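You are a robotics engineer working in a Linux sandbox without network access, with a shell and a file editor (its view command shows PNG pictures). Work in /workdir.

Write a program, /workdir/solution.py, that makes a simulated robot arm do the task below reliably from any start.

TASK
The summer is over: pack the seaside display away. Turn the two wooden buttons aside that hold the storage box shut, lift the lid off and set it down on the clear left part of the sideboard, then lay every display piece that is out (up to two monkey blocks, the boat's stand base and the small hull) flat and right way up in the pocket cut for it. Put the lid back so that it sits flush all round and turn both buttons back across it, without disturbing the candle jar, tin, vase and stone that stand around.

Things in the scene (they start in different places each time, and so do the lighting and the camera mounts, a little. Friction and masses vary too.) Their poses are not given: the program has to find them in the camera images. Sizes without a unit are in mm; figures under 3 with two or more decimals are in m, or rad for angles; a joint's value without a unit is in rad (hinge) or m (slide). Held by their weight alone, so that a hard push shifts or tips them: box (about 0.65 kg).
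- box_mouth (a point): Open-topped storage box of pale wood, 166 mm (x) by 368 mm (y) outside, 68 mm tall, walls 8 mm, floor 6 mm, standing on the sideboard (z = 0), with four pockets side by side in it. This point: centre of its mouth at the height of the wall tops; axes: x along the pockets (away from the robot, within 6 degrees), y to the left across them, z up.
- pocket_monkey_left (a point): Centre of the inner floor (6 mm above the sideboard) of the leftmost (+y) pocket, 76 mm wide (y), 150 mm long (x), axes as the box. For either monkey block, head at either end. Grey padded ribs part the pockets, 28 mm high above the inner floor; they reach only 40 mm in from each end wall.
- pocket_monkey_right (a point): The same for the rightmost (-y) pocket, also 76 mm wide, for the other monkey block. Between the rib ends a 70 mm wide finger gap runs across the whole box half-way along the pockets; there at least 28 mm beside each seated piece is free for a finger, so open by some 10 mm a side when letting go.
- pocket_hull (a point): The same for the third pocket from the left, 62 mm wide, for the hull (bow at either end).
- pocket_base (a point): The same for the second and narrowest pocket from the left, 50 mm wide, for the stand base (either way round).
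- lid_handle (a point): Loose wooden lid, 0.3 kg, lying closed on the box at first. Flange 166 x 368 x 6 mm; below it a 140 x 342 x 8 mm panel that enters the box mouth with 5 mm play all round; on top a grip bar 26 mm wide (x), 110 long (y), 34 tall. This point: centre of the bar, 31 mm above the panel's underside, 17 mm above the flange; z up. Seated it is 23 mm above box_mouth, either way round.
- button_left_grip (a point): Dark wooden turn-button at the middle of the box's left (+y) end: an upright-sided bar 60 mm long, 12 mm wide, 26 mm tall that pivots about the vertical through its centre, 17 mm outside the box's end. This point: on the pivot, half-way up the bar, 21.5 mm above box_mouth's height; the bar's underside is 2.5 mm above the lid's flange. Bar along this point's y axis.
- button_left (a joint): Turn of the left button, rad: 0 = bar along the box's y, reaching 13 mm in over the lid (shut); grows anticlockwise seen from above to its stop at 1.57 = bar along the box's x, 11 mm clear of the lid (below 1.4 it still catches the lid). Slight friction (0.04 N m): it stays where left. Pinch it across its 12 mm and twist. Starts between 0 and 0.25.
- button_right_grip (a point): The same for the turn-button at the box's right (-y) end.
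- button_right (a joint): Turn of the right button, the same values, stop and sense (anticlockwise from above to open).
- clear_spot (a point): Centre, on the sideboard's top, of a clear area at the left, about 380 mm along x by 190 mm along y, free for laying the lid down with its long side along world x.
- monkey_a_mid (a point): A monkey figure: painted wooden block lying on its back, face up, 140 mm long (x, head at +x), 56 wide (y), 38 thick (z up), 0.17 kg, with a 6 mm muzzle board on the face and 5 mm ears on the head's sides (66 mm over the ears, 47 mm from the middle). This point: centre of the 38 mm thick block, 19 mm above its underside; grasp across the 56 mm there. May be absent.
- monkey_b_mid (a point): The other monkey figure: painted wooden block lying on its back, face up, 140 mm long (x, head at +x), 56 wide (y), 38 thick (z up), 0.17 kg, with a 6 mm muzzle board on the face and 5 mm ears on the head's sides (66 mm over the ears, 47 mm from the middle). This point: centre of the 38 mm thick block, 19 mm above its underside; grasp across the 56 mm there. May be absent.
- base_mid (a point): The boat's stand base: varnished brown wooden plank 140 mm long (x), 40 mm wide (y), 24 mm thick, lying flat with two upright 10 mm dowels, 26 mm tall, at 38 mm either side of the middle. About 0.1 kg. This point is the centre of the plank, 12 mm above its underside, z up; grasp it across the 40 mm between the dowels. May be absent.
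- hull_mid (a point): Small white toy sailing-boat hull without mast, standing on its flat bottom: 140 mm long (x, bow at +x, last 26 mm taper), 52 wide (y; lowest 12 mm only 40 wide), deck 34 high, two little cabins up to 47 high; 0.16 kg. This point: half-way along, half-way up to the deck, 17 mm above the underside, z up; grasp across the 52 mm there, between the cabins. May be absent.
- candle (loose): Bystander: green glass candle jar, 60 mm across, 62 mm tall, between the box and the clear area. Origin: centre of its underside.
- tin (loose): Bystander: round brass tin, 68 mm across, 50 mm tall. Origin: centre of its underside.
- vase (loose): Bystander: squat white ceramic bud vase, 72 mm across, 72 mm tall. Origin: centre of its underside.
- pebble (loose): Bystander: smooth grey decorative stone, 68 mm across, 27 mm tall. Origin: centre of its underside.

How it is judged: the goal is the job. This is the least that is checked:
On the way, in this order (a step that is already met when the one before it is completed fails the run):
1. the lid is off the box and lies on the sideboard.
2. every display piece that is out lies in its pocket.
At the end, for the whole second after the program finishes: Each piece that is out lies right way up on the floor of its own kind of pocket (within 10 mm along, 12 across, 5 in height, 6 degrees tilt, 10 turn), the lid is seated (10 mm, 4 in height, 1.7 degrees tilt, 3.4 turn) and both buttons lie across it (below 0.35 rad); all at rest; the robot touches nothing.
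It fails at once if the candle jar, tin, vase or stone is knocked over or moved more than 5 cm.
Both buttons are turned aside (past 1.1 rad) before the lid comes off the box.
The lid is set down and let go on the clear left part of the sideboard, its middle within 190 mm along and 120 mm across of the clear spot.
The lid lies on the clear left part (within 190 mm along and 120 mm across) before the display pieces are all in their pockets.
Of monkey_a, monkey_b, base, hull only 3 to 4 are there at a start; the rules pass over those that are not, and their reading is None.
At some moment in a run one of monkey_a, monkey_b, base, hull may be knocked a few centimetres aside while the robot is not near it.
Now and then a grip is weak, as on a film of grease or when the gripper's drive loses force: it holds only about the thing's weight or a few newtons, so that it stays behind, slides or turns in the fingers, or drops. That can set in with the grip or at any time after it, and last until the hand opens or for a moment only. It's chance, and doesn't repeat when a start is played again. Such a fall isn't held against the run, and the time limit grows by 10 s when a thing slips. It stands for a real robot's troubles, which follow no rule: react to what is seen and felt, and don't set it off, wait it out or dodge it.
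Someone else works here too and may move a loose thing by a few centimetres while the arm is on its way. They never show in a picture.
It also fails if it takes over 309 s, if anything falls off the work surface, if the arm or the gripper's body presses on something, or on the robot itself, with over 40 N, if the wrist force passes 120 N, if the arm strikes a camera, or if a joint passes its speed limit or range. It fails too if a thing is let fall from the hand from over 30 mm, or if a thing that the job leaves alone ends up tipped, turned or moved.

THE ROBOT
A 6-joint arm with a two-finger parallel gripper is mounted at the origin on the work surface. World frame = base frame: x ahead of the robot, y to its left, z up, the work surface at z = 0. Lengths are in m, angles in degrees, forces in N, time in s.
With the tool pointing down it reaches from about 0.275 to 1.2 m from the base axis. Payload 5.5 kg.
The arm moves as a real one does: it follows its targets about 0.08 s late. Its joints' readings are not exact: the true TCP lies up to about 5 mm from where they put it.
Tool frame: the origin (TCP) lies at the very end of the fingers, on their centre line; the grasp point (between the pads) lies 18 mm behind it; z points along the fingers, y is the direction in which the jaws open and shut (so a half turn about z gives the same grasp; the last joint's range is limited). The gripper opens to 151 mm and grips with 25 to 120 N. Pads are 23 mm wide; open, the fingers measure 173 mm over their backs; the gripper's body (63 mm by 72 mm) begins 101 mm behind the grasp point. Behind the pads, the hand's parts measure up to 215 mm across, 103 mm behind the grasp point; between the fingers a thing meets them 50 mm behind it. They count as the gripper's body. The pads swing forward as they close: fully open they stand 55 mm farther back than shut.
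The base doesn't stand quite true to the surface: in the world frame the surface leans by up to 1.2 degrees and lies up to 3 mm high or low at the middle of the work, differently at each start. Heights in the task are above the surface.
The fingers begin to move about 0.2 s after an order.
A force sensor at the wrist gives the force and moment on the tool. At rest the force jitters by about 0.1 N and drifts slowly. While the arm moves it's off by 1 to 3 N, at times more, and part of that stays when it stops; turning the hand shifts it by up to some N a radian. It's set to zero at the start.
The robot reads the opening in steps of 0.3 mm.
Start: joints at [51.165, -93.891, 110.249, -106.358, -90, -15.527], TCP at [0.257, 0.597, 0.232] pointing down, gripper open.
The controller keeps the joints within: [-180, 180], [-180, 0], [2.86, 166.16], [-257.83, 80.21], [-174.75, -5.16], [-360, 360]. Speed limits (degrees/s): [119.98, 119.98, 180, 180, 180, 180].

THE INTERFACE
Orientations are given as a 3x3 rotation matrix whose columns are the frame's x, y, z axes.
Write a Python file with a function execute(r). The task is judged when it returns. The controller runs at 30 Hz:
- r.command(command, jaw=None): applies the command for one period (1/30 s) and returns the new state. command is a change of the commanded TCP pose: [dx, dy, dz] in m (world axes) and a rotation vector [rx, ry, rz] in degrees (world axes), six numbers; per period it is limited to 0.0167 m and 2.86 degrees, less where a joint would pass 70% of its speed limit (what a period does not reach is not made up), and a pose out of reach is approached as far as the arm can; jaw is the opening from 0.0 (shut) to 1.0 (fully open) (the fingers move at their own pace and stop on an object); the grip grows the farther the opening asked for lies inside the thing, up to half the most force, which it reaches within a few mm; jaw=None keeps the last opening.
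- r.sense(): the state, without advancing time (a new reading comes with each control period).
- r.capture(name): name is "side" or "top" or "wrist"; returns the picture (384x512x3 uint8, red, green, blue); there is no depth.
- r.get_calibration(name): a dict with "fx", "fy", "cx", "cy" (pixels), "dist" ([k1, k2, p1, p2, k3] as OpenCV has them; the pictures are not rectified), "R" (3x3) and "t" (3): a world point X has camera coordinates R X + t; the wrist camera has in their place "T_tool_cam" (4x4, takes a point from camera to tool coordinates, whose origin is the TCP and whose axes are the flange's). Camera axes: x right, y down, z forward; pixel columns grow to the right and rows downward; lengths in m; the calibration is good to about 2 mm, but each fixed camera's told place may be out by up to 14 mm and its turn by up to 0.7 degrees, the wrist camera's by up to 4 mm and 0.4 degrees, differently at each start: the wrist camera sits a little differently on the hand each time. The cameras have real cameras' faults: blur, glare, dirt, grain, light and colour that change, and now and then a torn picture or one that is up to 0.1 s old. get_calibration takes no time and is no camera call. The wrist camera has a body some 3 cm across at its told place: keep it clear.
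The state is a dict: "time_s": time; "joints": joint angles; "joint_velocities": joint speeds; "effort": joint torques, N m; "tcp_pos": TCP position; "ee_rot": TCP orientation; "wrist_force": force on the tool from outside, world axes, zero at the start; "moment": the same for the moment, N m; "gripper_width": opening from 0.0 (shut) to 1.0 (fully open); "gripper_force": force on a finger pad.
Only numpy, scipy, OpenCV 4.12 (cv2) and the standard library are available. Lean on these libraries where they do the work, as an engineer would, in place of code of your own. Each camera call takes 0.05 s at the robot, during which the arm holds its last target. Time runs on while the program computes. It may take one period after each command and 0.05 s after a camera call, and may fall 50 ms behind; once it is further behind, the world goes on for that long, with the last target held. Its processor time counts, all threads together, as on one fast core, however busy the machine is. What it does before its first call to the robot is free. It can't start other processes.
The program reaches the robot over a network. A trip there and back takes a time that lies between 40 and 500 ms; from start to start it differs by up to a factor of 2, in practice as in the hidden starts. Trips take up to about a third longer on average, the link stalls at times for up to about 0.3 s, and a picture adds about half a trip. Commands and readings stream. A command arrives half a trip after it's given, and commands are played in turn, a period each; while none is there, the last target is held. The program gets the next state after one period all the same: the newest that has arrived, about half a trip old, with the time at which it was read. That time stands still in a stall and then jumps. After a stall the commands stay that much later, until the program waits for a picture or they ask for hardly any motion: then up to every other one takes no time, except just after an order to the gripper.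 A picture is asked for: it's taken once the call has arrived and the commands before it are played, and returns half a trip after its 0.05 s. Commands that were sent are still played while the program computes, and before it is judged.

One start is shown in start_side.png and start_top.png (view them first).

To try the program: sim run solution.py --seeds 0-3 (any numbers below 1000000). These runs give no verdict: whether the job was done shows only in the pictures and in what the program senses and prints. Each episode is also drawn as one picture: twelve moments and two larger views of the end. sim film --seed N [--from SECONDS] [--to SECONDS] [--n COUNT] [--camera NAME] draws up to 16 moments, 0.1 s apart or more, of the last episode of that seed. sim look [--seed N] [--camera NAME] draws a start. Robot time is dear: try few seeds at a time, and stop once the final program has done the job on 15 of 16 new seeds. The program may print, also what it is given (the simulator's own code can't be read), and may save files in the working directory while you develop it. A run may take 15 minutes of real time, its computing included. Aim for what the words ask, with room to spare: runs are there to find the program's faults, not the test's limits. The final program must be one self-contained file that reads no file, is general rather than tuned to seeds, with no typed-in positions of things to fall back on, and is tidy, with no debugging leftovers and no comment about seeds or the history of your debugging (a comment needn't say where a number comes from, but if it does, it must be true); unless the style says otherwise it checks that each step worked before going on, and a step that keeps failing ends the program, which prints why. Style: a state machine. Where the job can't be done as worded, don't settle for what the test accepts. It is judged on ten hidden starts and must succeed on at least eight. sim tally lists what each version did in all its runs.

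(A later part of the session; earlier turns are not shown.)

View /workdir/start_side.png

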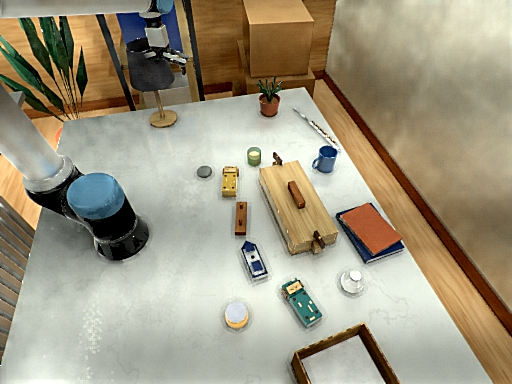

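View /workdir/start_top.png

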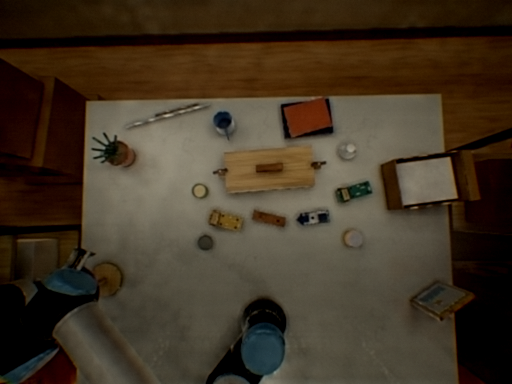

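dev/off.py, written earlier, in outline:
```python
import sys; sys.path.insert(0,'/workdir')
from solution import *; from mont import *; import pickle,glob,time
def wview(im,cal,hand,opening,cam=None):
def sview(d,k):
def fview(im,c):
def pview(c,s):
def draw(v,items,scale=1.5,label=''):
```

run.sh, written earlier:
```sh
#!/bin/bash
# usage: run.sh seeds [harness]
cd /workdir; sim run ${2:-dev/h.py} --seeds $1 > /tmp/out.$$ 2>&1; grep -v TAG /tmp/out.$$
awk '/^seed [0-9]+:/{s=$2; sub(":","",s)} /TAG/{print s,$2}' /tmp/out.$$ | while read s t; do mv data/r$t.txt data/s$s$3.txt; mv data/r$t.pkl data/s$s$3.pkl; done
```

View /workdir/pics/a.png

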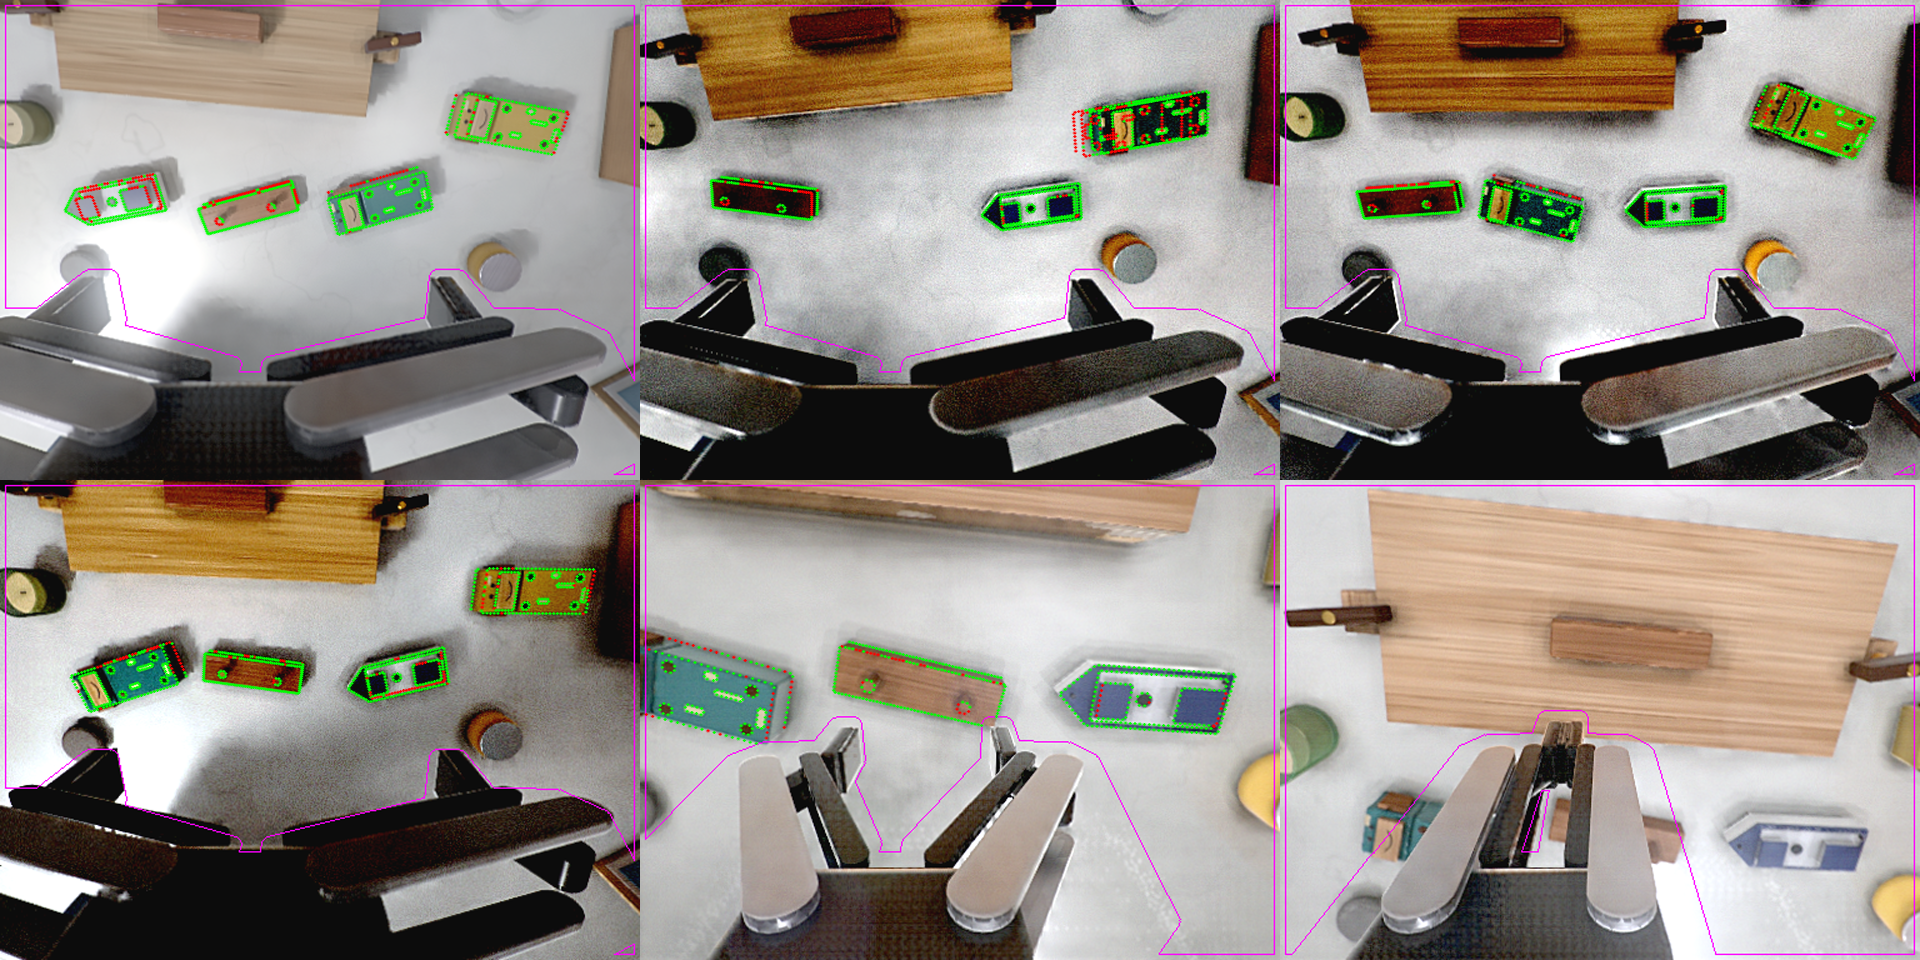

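```bash
cd /workdir; time dev/run.sh 0; cat data/s0.txt
```

```text
seed 0: ran (148.38 s, 6.76 s of it while the program computed)
  peaks (forces smoothed over 0.04 s; joint_speed as a share of its limit): {'wrist_N': 20.37, 'joint_speed': 0.56}; upsets: ['monkey_a knocked at 49.5 s']
  printed:
    Packed 4 pieces and shut the box in 147 s.
seed 0 drawn, picture: /workdir/pics/film_8_0.png
1 run
   0.0 [-1] find_box box
   3.4 [2]     fit lid 3 0.75 seen 0.80 [646.  -41.6  59.1] yaw 84.8 tilt 0.3
   3.4 [2] calibrate box
  10.3 [6]     fit right button 3 0.66 seen 1.98 [ 630.1 -241.5   -0.2] yaw 98.5 tilt 0.0
  10.3 [6]     fit left button 3 0.63 seen 1.94 [667.6 160.1  -0.2] yaw 93.0 tilt 0.0
  10.3 [6] turn_button box
  12.1 [7]     fit right button 3 0.76 seen 0.70 [ 628.5 -239.1   -0.2] yaw 98.0 tilt 0.0
  13.6 [7]     feel True [-0.1  0.1  0.2] [ 0.1 -2.1 -0.6]
  17.2 [8]     fit right button 3 0.69 seen 0.70 [ 628.1 -239.8   -0.2] yaw 172.2 tilt 0.0
  17.2 [8] turn_button right button
  19.1 [9]     fit left button 3 0.74 seen 0.70 [668.1 158.9  -0.3] yaw 92.4 tilt 0.0
  20.6 [9]     feel True [-0.1 -0.   0.2] [ 0.3 -2.1 -0.5]
  24.5 [10]     fit left button 3 0.72 seen 0.70 [667.7 158.3  -0.3] yaw 172.6 tilt 0.0
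  24.5 [10] turn_button left button
  24.5 [10] find_clear_spot left button
  26.5 [11] grasp lid
  28.9 [12]     fit lid 3 0.77 seen 0.46 [648.1 -40.6  59.9] yaw 84.6 tilt 0.2
  31.0 [12]     feel True [-0.   0.   0.7] [-0.1 -2.  -0.2]
  31.6 [12] lift lid
  32.5 [13]     fit lid 1 0.76 seen 0.29 [647.4 -39.3  78.8] yaw 84.5 tilt 0.6
  32.5 [13]     grip [-1.3 -0.6  0.7] tilt 0.4 w 23.9 f 60
  32.5 [13] bring lid
  35.5 [13] set_down lid
  35.8 [14]     fit lid 1 0.76 seen 0.29 [614.4 440.2 111.7] yaw -179.9 tilt 0.2
  35.8 [14]     grip [-1.4 -0.6  0.6] tilt 0.3 w 23.9 f 60
  36.8 [15]     fit lid 1 0.75 seen 0.29 [614.6 440.2  79.6] yaw -180.0 tilt 0.1
  36.8 [15]     grip [-1.4 -0.6  0.6] tilt 0.2 w 23.9 f 60
  39.3 [15]     feel True [-0.4 -0.2 -0. ] [ 0.8 -0.7 -3.9]
  40.5 [15]     feel False [ 0.   0.  11.6] [-2.5 -2.2 10.8]
  41.6 [15] check_placed lid
  43.4 [16]     fit lid 2 0.80 seen 0.73 [616.7 440.5  -0.2] yaw 179.9 tilt 0.2
  43.4 [16]     is_at lid True [ 1.8  0.2 -0.2] tilt 0.2 yaw -0.1
  43.4 [16] survey lid
  45.4 [17]     fit teal monkey 16 0.79 seen 0.79 [436.  147.8  -5.9] yaw 72.7 tilt 0.0
  45.4 [17]     fit stand base 6 0.79 seen 0.61 [435.5 -39.7  -3.1] yaw 76.3 tilt 0.0
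  45.4 [17]     fit hull 8 0.81 seen 0.98 [ 429.1 -223.4    1.7] yaw 85.8 tilt 0.0
  45.4 [17]     fit yellow monkey 6 None None None
  48.2 [18]     fit yellow monkey 12 0.78 seen 0.88 [ 545.4 -390.9   -5.7] yaw 91.6 tilt 0.0
  48.2 [18] next_piece box
  48.2 [18] grasp hull
  51.2 [19]     fit hull 3 0.79 seen 0.98 [ 426.7 -221.2    0.8] yaw 85.8 tilt 0.1
  53.1 [19]     feel True [-0.   0.   1.1] [-0.  -2.  -0.3]
  53.7 [19] lift hull
  54.5 [20]     fit hull 1 0.67 seen 0.64 [ 426.6 -220.5   18.9] yaw 86.0 tilt 0.5
  54.5 [20]     grip [-0.5 -0.1  1.8] tilt 0.5 w 50.1 f 63
  54.5 [20] bring hull
  57.1 [20] set_down hull
  57.4 [21]     fit hull 1 0.76 seen 0.63 [646.  -74.8 112.9] yaw 174.4 tilt 0.2
  57.4 [21]     grip [-0.1 -0.3  0.8] tilt 0.3 w 50.1 f 63
  57.4 [21]     fit box 3 0.81 seen 0.47 [648.  -40.    0.4] yaw -5.4 tilt 0.1
  58.6 [22]     fit hull 1 0.71 seen 0.63 [645.  -73.9  80.4] yaw 174.7 tilt 0.3
  58.6 [22]     grip [ 0.2 -0.4  0.2] tilt 0.2 w 50.1 f 63
  58.6 [22]     fit box 3 0.76 seen 0.43 [648.1 -40.2   0.4] yaw -5.4 tilt 0.1
  61.2 [22]     feel True [-0.2  0.1  0.3] [ 0.7 -0.8 -2. ]
  61.6 [22]     feel False [ 0.2 -0.1  6.6] [-5.   0.6 16.8]
  62.7 [22] check_placed hull
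  63.6 [23]     fit box 3 0.81 seen 0.51 [648.1 -40.1   0.4] yaw -5.3 tilt 0.2
  63.6 [23]     fit hull 3 0.76 seen 0.98 [644.2 -74.    6.6] yaw 174.5 tilt 0.1
  63.6 [23]     is_at hull True [-0.7 -0.2  0.2] tilt 0.3 yaw -0.1
  63.6 [23] next_piece hull
  63.6 [23] grasp stand base
  66.7 [24]     fit stand base 3 0.87 seen 0.67 [435.8 -36.2  -3.3] yaw 76.3 tilt 0.0
  68.8 [24]     feel True [-0.1  0.   0.8] [-0.4 -1.7 -0.5]
  69.4 [24] lift stand base
  70.2 [25]     fit stand base 1 0.73 seen 0.39 [435.3 -36.   15.8] yaw 76.6 tilt 2.5
  70.2 [25]     grip [ 0.2 -0.4  0.8] tilt 2.5 w 37.6 f 61
  70.2 [25] bring stand base
  72.9 [25] set_down stand base
  73.2 [26]     fit stand base 1 0.73 seen 0.46 [651.9  -0.8 111.8] yaw 174.7 tilt 1.4
  73.2 [26]     grip [ 0.6 -0.5  0.9] tilt 4.0 w 37.6 f 61
  73.2 [26]     fit box 3 0.83 seen 0.57 [648.5 -40.7   0.2] yaw -5.3 tilt 0.1
  74.4 [27]     fit stand base 1 0.72 seen 0.46 [652.1  -1.4  80.1] yaw 174.6 tilt 0.1
  74.4 [27]     grip [ 0.7 -0.5  0.6] tilt 4.0 w 37.6 f 61
  74.4 [27]     fit box 3 0.81 seen 0.55 [648.5 -40.8   0.3] yaw -5.4 tilt 0.2
  77.1 [27]     feel True [-0.2  0.   0.4] [ 1.  -0.9 -1.1]
  77.6 [27]     feel False [ 0.1 -0.   6. ] [-0.  -0.1  5. ]
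  78.7 [27] check_placed stand base
  79.9 [28]     fit box 3 0.81 seen 0.60 [648.5 -40.9  -0. ] yaw -5.4 tilt 0.2
  79.9 [28]     fit stand base 3 0.87 seen 0.80 [652.1  -1.6   6.3] yaw 174.2 tilt 0.2
  79.9 [28]     is_at stand base True [-0.1 -0.1  0.3] tilt 0.1 yaw -0.4
  79.9 [28] next_piece stand base
  79.9 [28] grasp teal monkey
  83.0 [29]     fit teal monkey 3 0.73 seen 0.52 [372.5 161.2  -6.3] yaw 74.5 tilt 0.1
  85.2 [30]     fit teal monkey 3 0.81 seen 0.80 [373.8 161.   -5.9] yaw 74.5 tilt 0.1
  87.0 [30]     feel True [-0.1  0.   0.9] [-0.4 -2.  -0.5]
  87.6 [30] lift teal monkey
  88.4 [31]     fit teal monkey 1 0.77 seen 0.46 [373.3 160.3  15.8] yaw 74.4 tilt 0.7
  88.4 [31]     grip [ 0.7 -0.1 -1.9] tilt 0.7 w 54.7 f 63
  88.4 [31] bring teal monkey
  91.2 [31] set_down teal monkey
  91.5 [32]     fit teal monkey 1 0.83 seen 0.46 [659.1  75.2 111.5] yaw 174.6 tilt 0.2
  91.5 [32]     grip [ 0.4 -0.1 -1.6] tilt 0.7 w 54.7 f 63
  91.5 [32]     fit box 3 0.78 seen 0.33 [649.2 -41.4   0.4] yaw -5.4 tilt 0.2
  92.9 [33]     fit teal monkey 1 0.82 seen 0.46 [660.2  74.6  80.2] yaw 174.6 tilt 0.5
  92.9 [33]     grip [ 0.8 -0.1 -2. ] tilt 1.1 w 54.7 f 63
  92.9 [33]     fit box 3 0.77 seen 0.28 [649.1 -41.2   0.4] yaw -5.4 tilt 0.2
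  95.6 [33]     feel True [-0.3  0.   0.4] [ 0.4 -0.7 -2.7]
  96.3 [33]     feel False [-0.   0.   2.7] [-1.3 -0.6  5.3]
  97.5 [33] check_placed teal monkey
  98.3 [34]     fit box 3 0.78 seen 0.39 [648.7 -41.1  -0.7] yaw -5.4 tilt 0.1
  98.3 [34]     fit teal monkey 3 0.86 seen 0.84 [660.1  74.6   0.8] yaw 174.8 tilt 0.3
  98.3 [34]     is_at teal monkey True [ 0.4 -0.2 -4.4] tilt 0.3 yaw 0.2
  98.3 [34] next_piece teal monkey
  98.3 [34] grasp yellow monkey
 101.3 [35]     fit yellow monkey 3 0.77 seen 0.78 [ 545.7 -388.1   -4.5] yaw 91.7 tilt 0.1
 103.2 [35]     feel True [-0.1  0.1  0.6] [ 0.1 -2.1 -0.7]
 103.7 [35] lift yellow monkey
 104.5 [36]     fit yellow monkey 1 0.74 seen 0.46 [ 545.5 -388.5   16.9] yaw 91.5 tilt 0.5
 104.5 [36]     grip [ 0.4 -0.1 -1.4] tilt 0.5 w 55.2 f 33
 104.5 [36] bring yellow monkey
 107.0 [36] set_down yellow monkey
 107.4 [37]     fit yellow monkey 1 0.80 seen 0.46 [ 638.1 -157.1  112.5] yaw 174.6 tilt 0.6
 107.4 [37]     grip [ 0.9 -0.1 -2. ] tilt 1.0 w 55.2 f 33
 107.4 [37]     fit box 3 0.79 seen 0.26 [647.6 -39.9   0.2] yaw -5.4 tilt 0.1
 108.5 [38]     fit yellow monkey 1 0.81 seen 0.46 [ 636.6 -155.8   79.9] yaw 174.6 tilt 0.2
 108.5 [38]     grip [ 1.  -0.1 -2.1] tilt 1.1 w 55.2 f 33
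 108.5 [38]     fit box 3 0.77 seen 0.22 [647.9 -39.8   0.5] yaw -5.4 tilt 0.2
 111.1 [38]     feel True [-0.2  0.1  0.5] [ 0.9 -0.4 -2. ]
 111.9 [38]     feel False [-0.  -0.   2.4] [-0.2 -0.3  3.6]
 113.0 [38] check_placed yellow monkey
 113.9 [39]     fit box 3 0.76 seen 0.31 [647.5 -40.6  -0. ] yaw -5.3 tilt 0.3
 113.9 [39]     fit yellow monkey 3 0.83 seen 0.84 [ 636.  -156.4    1.5] yaw 174.8 tilt 0.3
 113.9 [39]     is_at yellow monkey True [-0.8  0.1 -4.8] tilt 0.0 yaw 0.0
 113.9 [39] next_piece yellow monkey
 113.9 [39] check_packed yellow monkey
 115.2 [40]     fit box 3 0.81 seen 0.76 [648.4 -40.7   0. ] yaw -5.4 tilt 0.3
 115.2 [40]     fit teal monkey 3 0.82 seen 0.77 [659.8  77.2  -1.1] yaw 175.1 tilt 0.0
 115.2 [40]     is_at teal monkey True [ 0.1  2.  -7. ] tilt 0.3 yaw 0.5
 115.2 [40]     fit stand base 3 0.72 seen 0.56 [651.7  -1.7   5.9] yaw 173.9 tilt 0.0
 115.2 [40]     is_at stand base True [-0.4 -0.3 -0. ] tilt 0.3 yaw -0.6
 115.2 [40]     fit hull 3 0.70 seen 0.98 [644.2 -74.7   5.5] yaw 174.6 tilt 0.1
 115.2 [40]     is_at hull True [-1.  -0.2 -0.6] tilt 0.4 yaw -0.0
 115.2 [40]     fit yellow monkey 3 0.76 seen 0.77 [ 637.1 -158.7    0.5] yaw 174.6 tilt 0.0
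 115.2 [40]     is_at yellow monkey True [-0.1 -2.  -5.7] tilt 0.3 yaw -0.0
 115.2 [40] grasp lid
 118.5 [41]     fit lid 3 0.74 seen 0.46 [617.3 440.6   0.3] yaw 179.9 tilt 0.2
 120.2 [41]     feel True [-0.1 -0.1  0.3] [ 0.9 -0.8 -0.7]
 120.8 [41] lift lid
 121.6 [42]     fit lid 1 0.71 seen 0.29 [614.8 439.8  19. ] yaw 179.9 tilt 0.3
 121.6 [42]     grip [-2.3 -0.7  1. ] tilt 0.2 w 23.6 f 60
 121.6 [42] bring lid
 125.0 [42] set_down lid
 125.2 [43]     fit lid 1 0.78 seen 0.29 [647.8 -40.6 111.4] yaw 84.6 tilt 0.4
 125.2 [43]     grip [-2.3 -0.7  1.3] tilt 0.4 w 23.6 f 60
 126.1 [44]     fit lid 1 0.76 seen 0.29 [647.8 -40.3  79.8] yaw 84.5 tilt 0.4
 126.1 [44]     grip [-2.5 -0.8  1.2] tilt 0.4 w 23.6 f 60
 127.0 [44]     feel True [-0.4  0.1  0. ] [-0.1 -1.8 -3.7]
 127.6 [44]     feel False [-0.   0.   4.7] [-1.9 -1.4  4.7]
 128.7 [44] check_placed lid
 130.0 [45]     fit lid 2 0.82 seen 0.71 [649.1 -42.3  59.8] yaw 84.6 tilt 0.3
 130.0 [45]     is_at lid True [-1.6 -1.1 -0.2] tilt 0.2 yaw 0.0
 130.0 [45] turn_button lid
 132.1 [46]     fit left button 3 0.72 seen 0.70 [667.5 157.9  -0.7] yaw 172.6 tilt 0.0
 133.6 [46]     feel True [-0.1 -0.   0.2] [ 1.1 -0.4 -0.3]
 137.4 [47]     fit left button 3 0.73 seen 0.70 [667.3 157.8  -0.7] yaw 86.7 tilt 0.0
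 137.4 [47] turn_button left button
 139.4 [48]     fit right button 3 0.70 seen 0.70 [ 627.6 -241.2    0.1] yaw 172.2 tilt 0.0
 140.9 [48]     feel True [-0.1  0.1  0.1] [ 0.8 -0.9 -0.4]
 144.6 [49]     fit right button 3 0.75 seen 0.70 [ 627.3 -241.5    0. ] yaw 86.8 tilt 0.0
 144.6 [49] turn_button right button
 144.6 [49] check_shut right button
 146.7 [50]     fit lid 3 0.77 seen 0.77 [648.1 -44.2  59.7] yaw 84.6 tilt 0.3
 146.7 [50]     fit right button 3 0.66 seen 0.70 [ 628.8 -243.4   -0. ] yaw 86.7 tilt 0.0
 146.7 [50]     fit left button 3 0.67 seen 0.70 [666.3 157.9  -0.7] yaw 85.4 tilt 0.0
 146.7 [50]     is_at lid True [-3.6 -0.4 -0.4] tilt 0.6 yaw 0.1
 146.7 [50] mount [-1.9 -1.7 -0.2] table [ 0.7  0.3 -0. ] spot [614.9 440.3] cpu 42.7

real	8m38.696s
user	0m0.108s
sys	0m0.072s
```

View /workdir/pics/film_8_0.png

```bash
cd /workdir/dev; python3 off.py 0 11,13,16,19,22,25,27,31,33,34,38,40
```

View /workdir/pics/a.png

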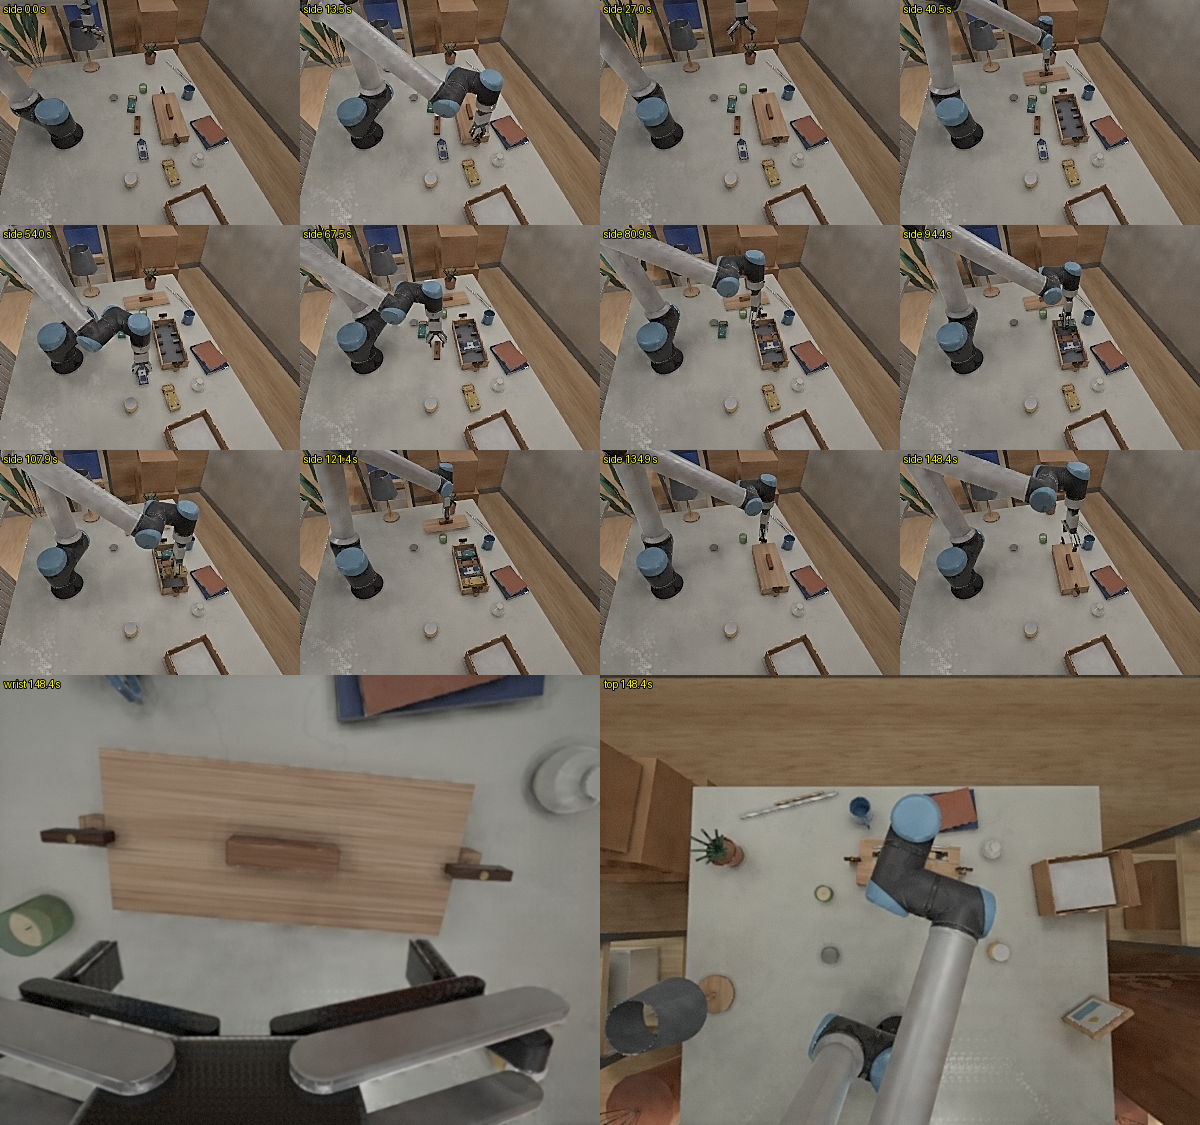

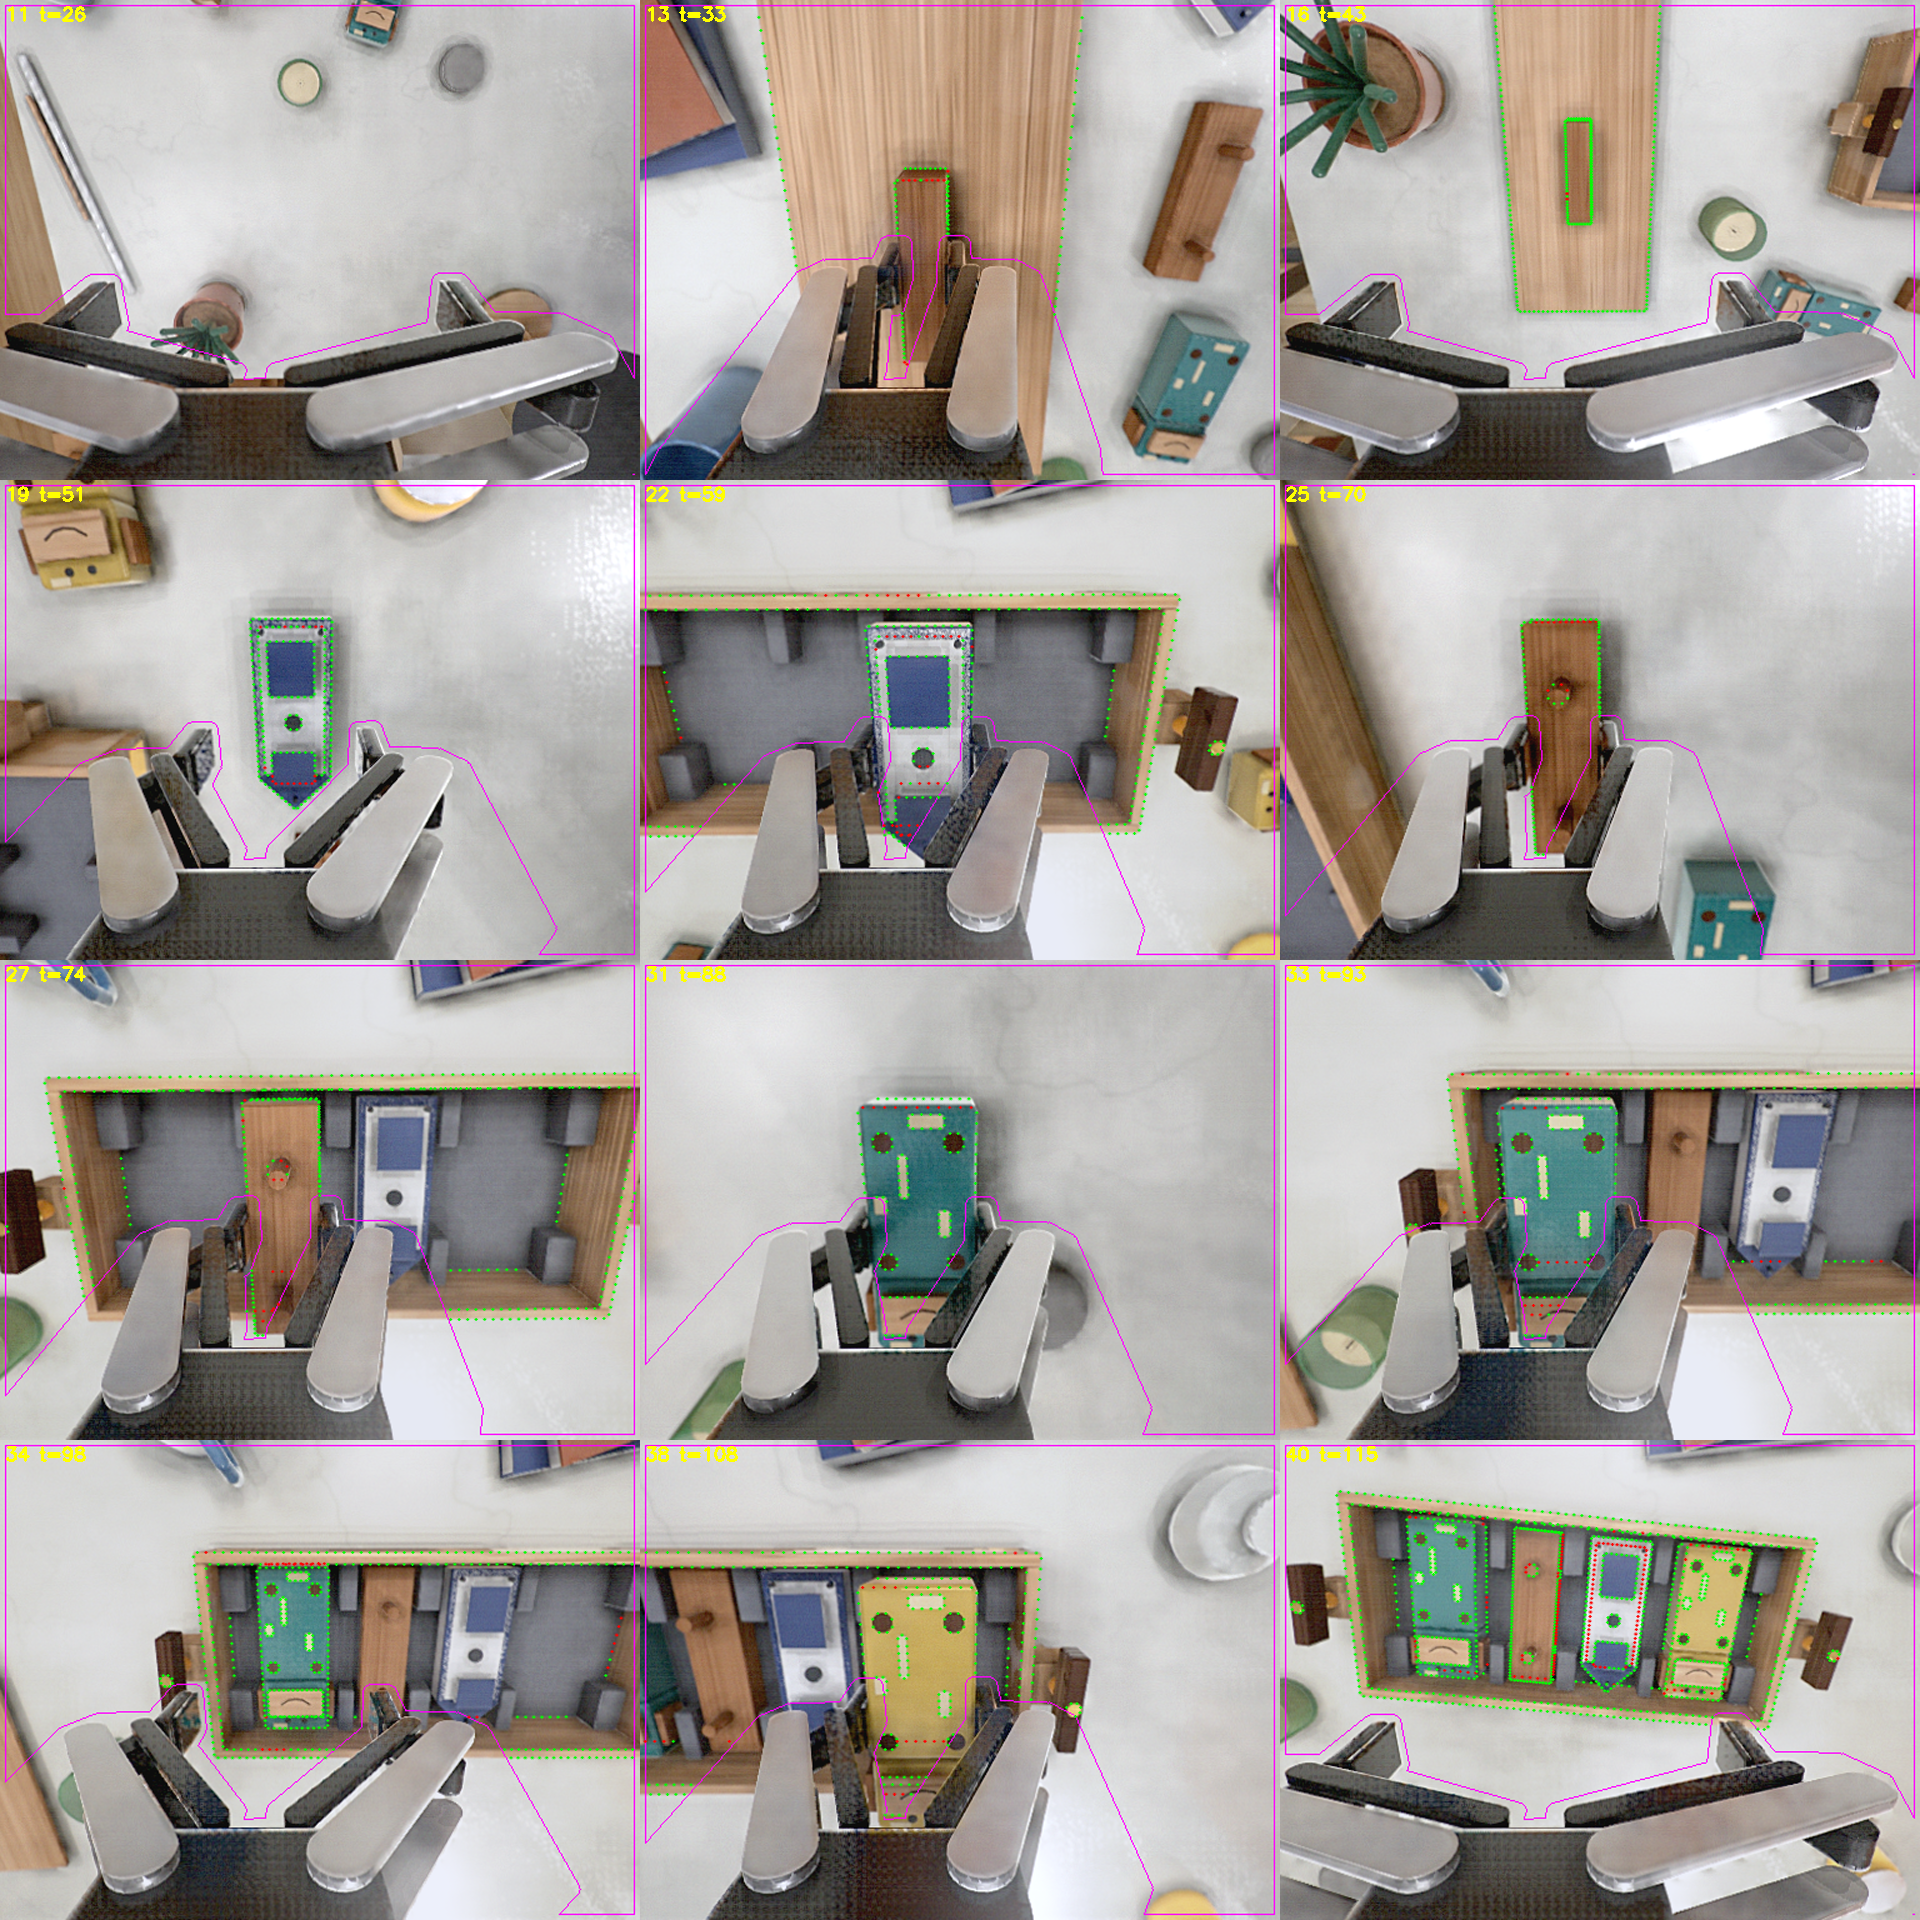

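```bash
cd /workdir; cat > dev/p4.py <<'E'
import time,os,cv2
def execute(r):
    print(cv2.getNumThreads(),{k:v for k,v in os.environ.items() if 'THREAD' in k})
    for n in ('wrist','wrist','wrist','top','side'):
        t=time.time(); r.capture(n); print(n,time.time()-t)
    t=time.time()
    for i in range(60): r.command([.001,0,0,0,0,0])
    print('60 cmds',time.time()-t)
    t=time.time(); r.capture('wrist'); print(time.time()-t)
E
time sim run dev/p4.py --seeds 0
```

```bash
cd /workdir/dev; cat > t5.py <<'E'
from off import *
d=load(0)
def ortho(v,T,z,X,Y,k):
    g=np.mgrid[Y:-Y:-1/k,-X:X:1/k]; P=np.dstack([g[1],g[0],np.full(g[0].shape,z)])*MM
    o=v.sample(v.rgb,v.project(apply(T,P)))
    o=(np.clip(o/1.15,0,1)**1.2*255).astype(np.uint8)
    for x in range(-X//10*10+10,X,10):
        for y in range(-Y//10*10+10,Y,10): cv2.circle(o,(int((x+X)*k),int((Y-y)*k)),2 if x and y else 3,(255,0,0) if x and y else (0,255,0),-1)
    return o
ims=[]
# multi-view fits with the height of the table
for n,ks,z in (('teal monkey',(34,40),.006),('yellow monkey',(39,40),.006),('hull',(23,28,34,40),.006),('stand base',(28,34,40),.006)):
    T=[f[0] for m,f in d['shots'][ks[0]]['fits'] if m==n][-1]; vs=[sview(d,k) for k in ks]
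    f=fit(vs,SH[n],upright(T,z),FIXED_HEIGHT*[1,1,.1,1,1,1],capture=2.); g=fit(vs,SH[n],upright(T,z),LYING*[1,1,3,1,1,1],capture=2.); print(n,f.score,g.score,g.pose[:3,3]*1e3,f.pose[:3,3]*1e3)
    ims+=[ortho(vs[0],f.pose,zz,80,40,6) for zz in {'t':(38,44),'y':(38,44),'h':(34.5,47),'s':(24,50)}[n[0]]]
mont(ims,'../pics/b.png',2)
E
python3 t5.py
```

View /workdir/pics/b.png

```text
seed 0: ran (4.07 s)
  peaks (forces smoothed over 0.04 s; joint_speed as a share of its limit): {'wrist_N': 0.49, 'joint_speed': 0.02}
  printed:
    1 {'OPENBLAS_NUM_THREADS': '1', 'OPENCV_FOR_THREADS_NUM': '1', 'OMP_NUM_THREADS': '1'}
    wrist 2.621596336364746
    wrist 1.1719202995300293
    wrist 0.45903611183166504
    top 0.9937822818756104
    side 1.0755114555358887
    60 cmds 5.7894861698150635
    0.9629132747650146
seed 0 drawn, picture: /workdir/pics/film_9_0.png
1 run

real	0m23.112s
user	0m0.091s
sys	0m0.036s
```

```text
teal monkey 0.7038487099392613 0.7390371616637044 [660.9  74.5   3.8] [661.2  74.2   6. ]
yellow monkey 0.7210892725872374 0.7286264519718141 [ 637.8 -156.9    5.5] [ 637.8 -156.9    6. ]
hull 0.7102719278387398 0.7322231123436372 [644.9 -74.4   8. ] [644.6 -74.6   6. ]
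stand base 0.7720548828894096 0.7757649236444506 [652.1  -1.7   6.4] [652.   -1.7   6. ]
```

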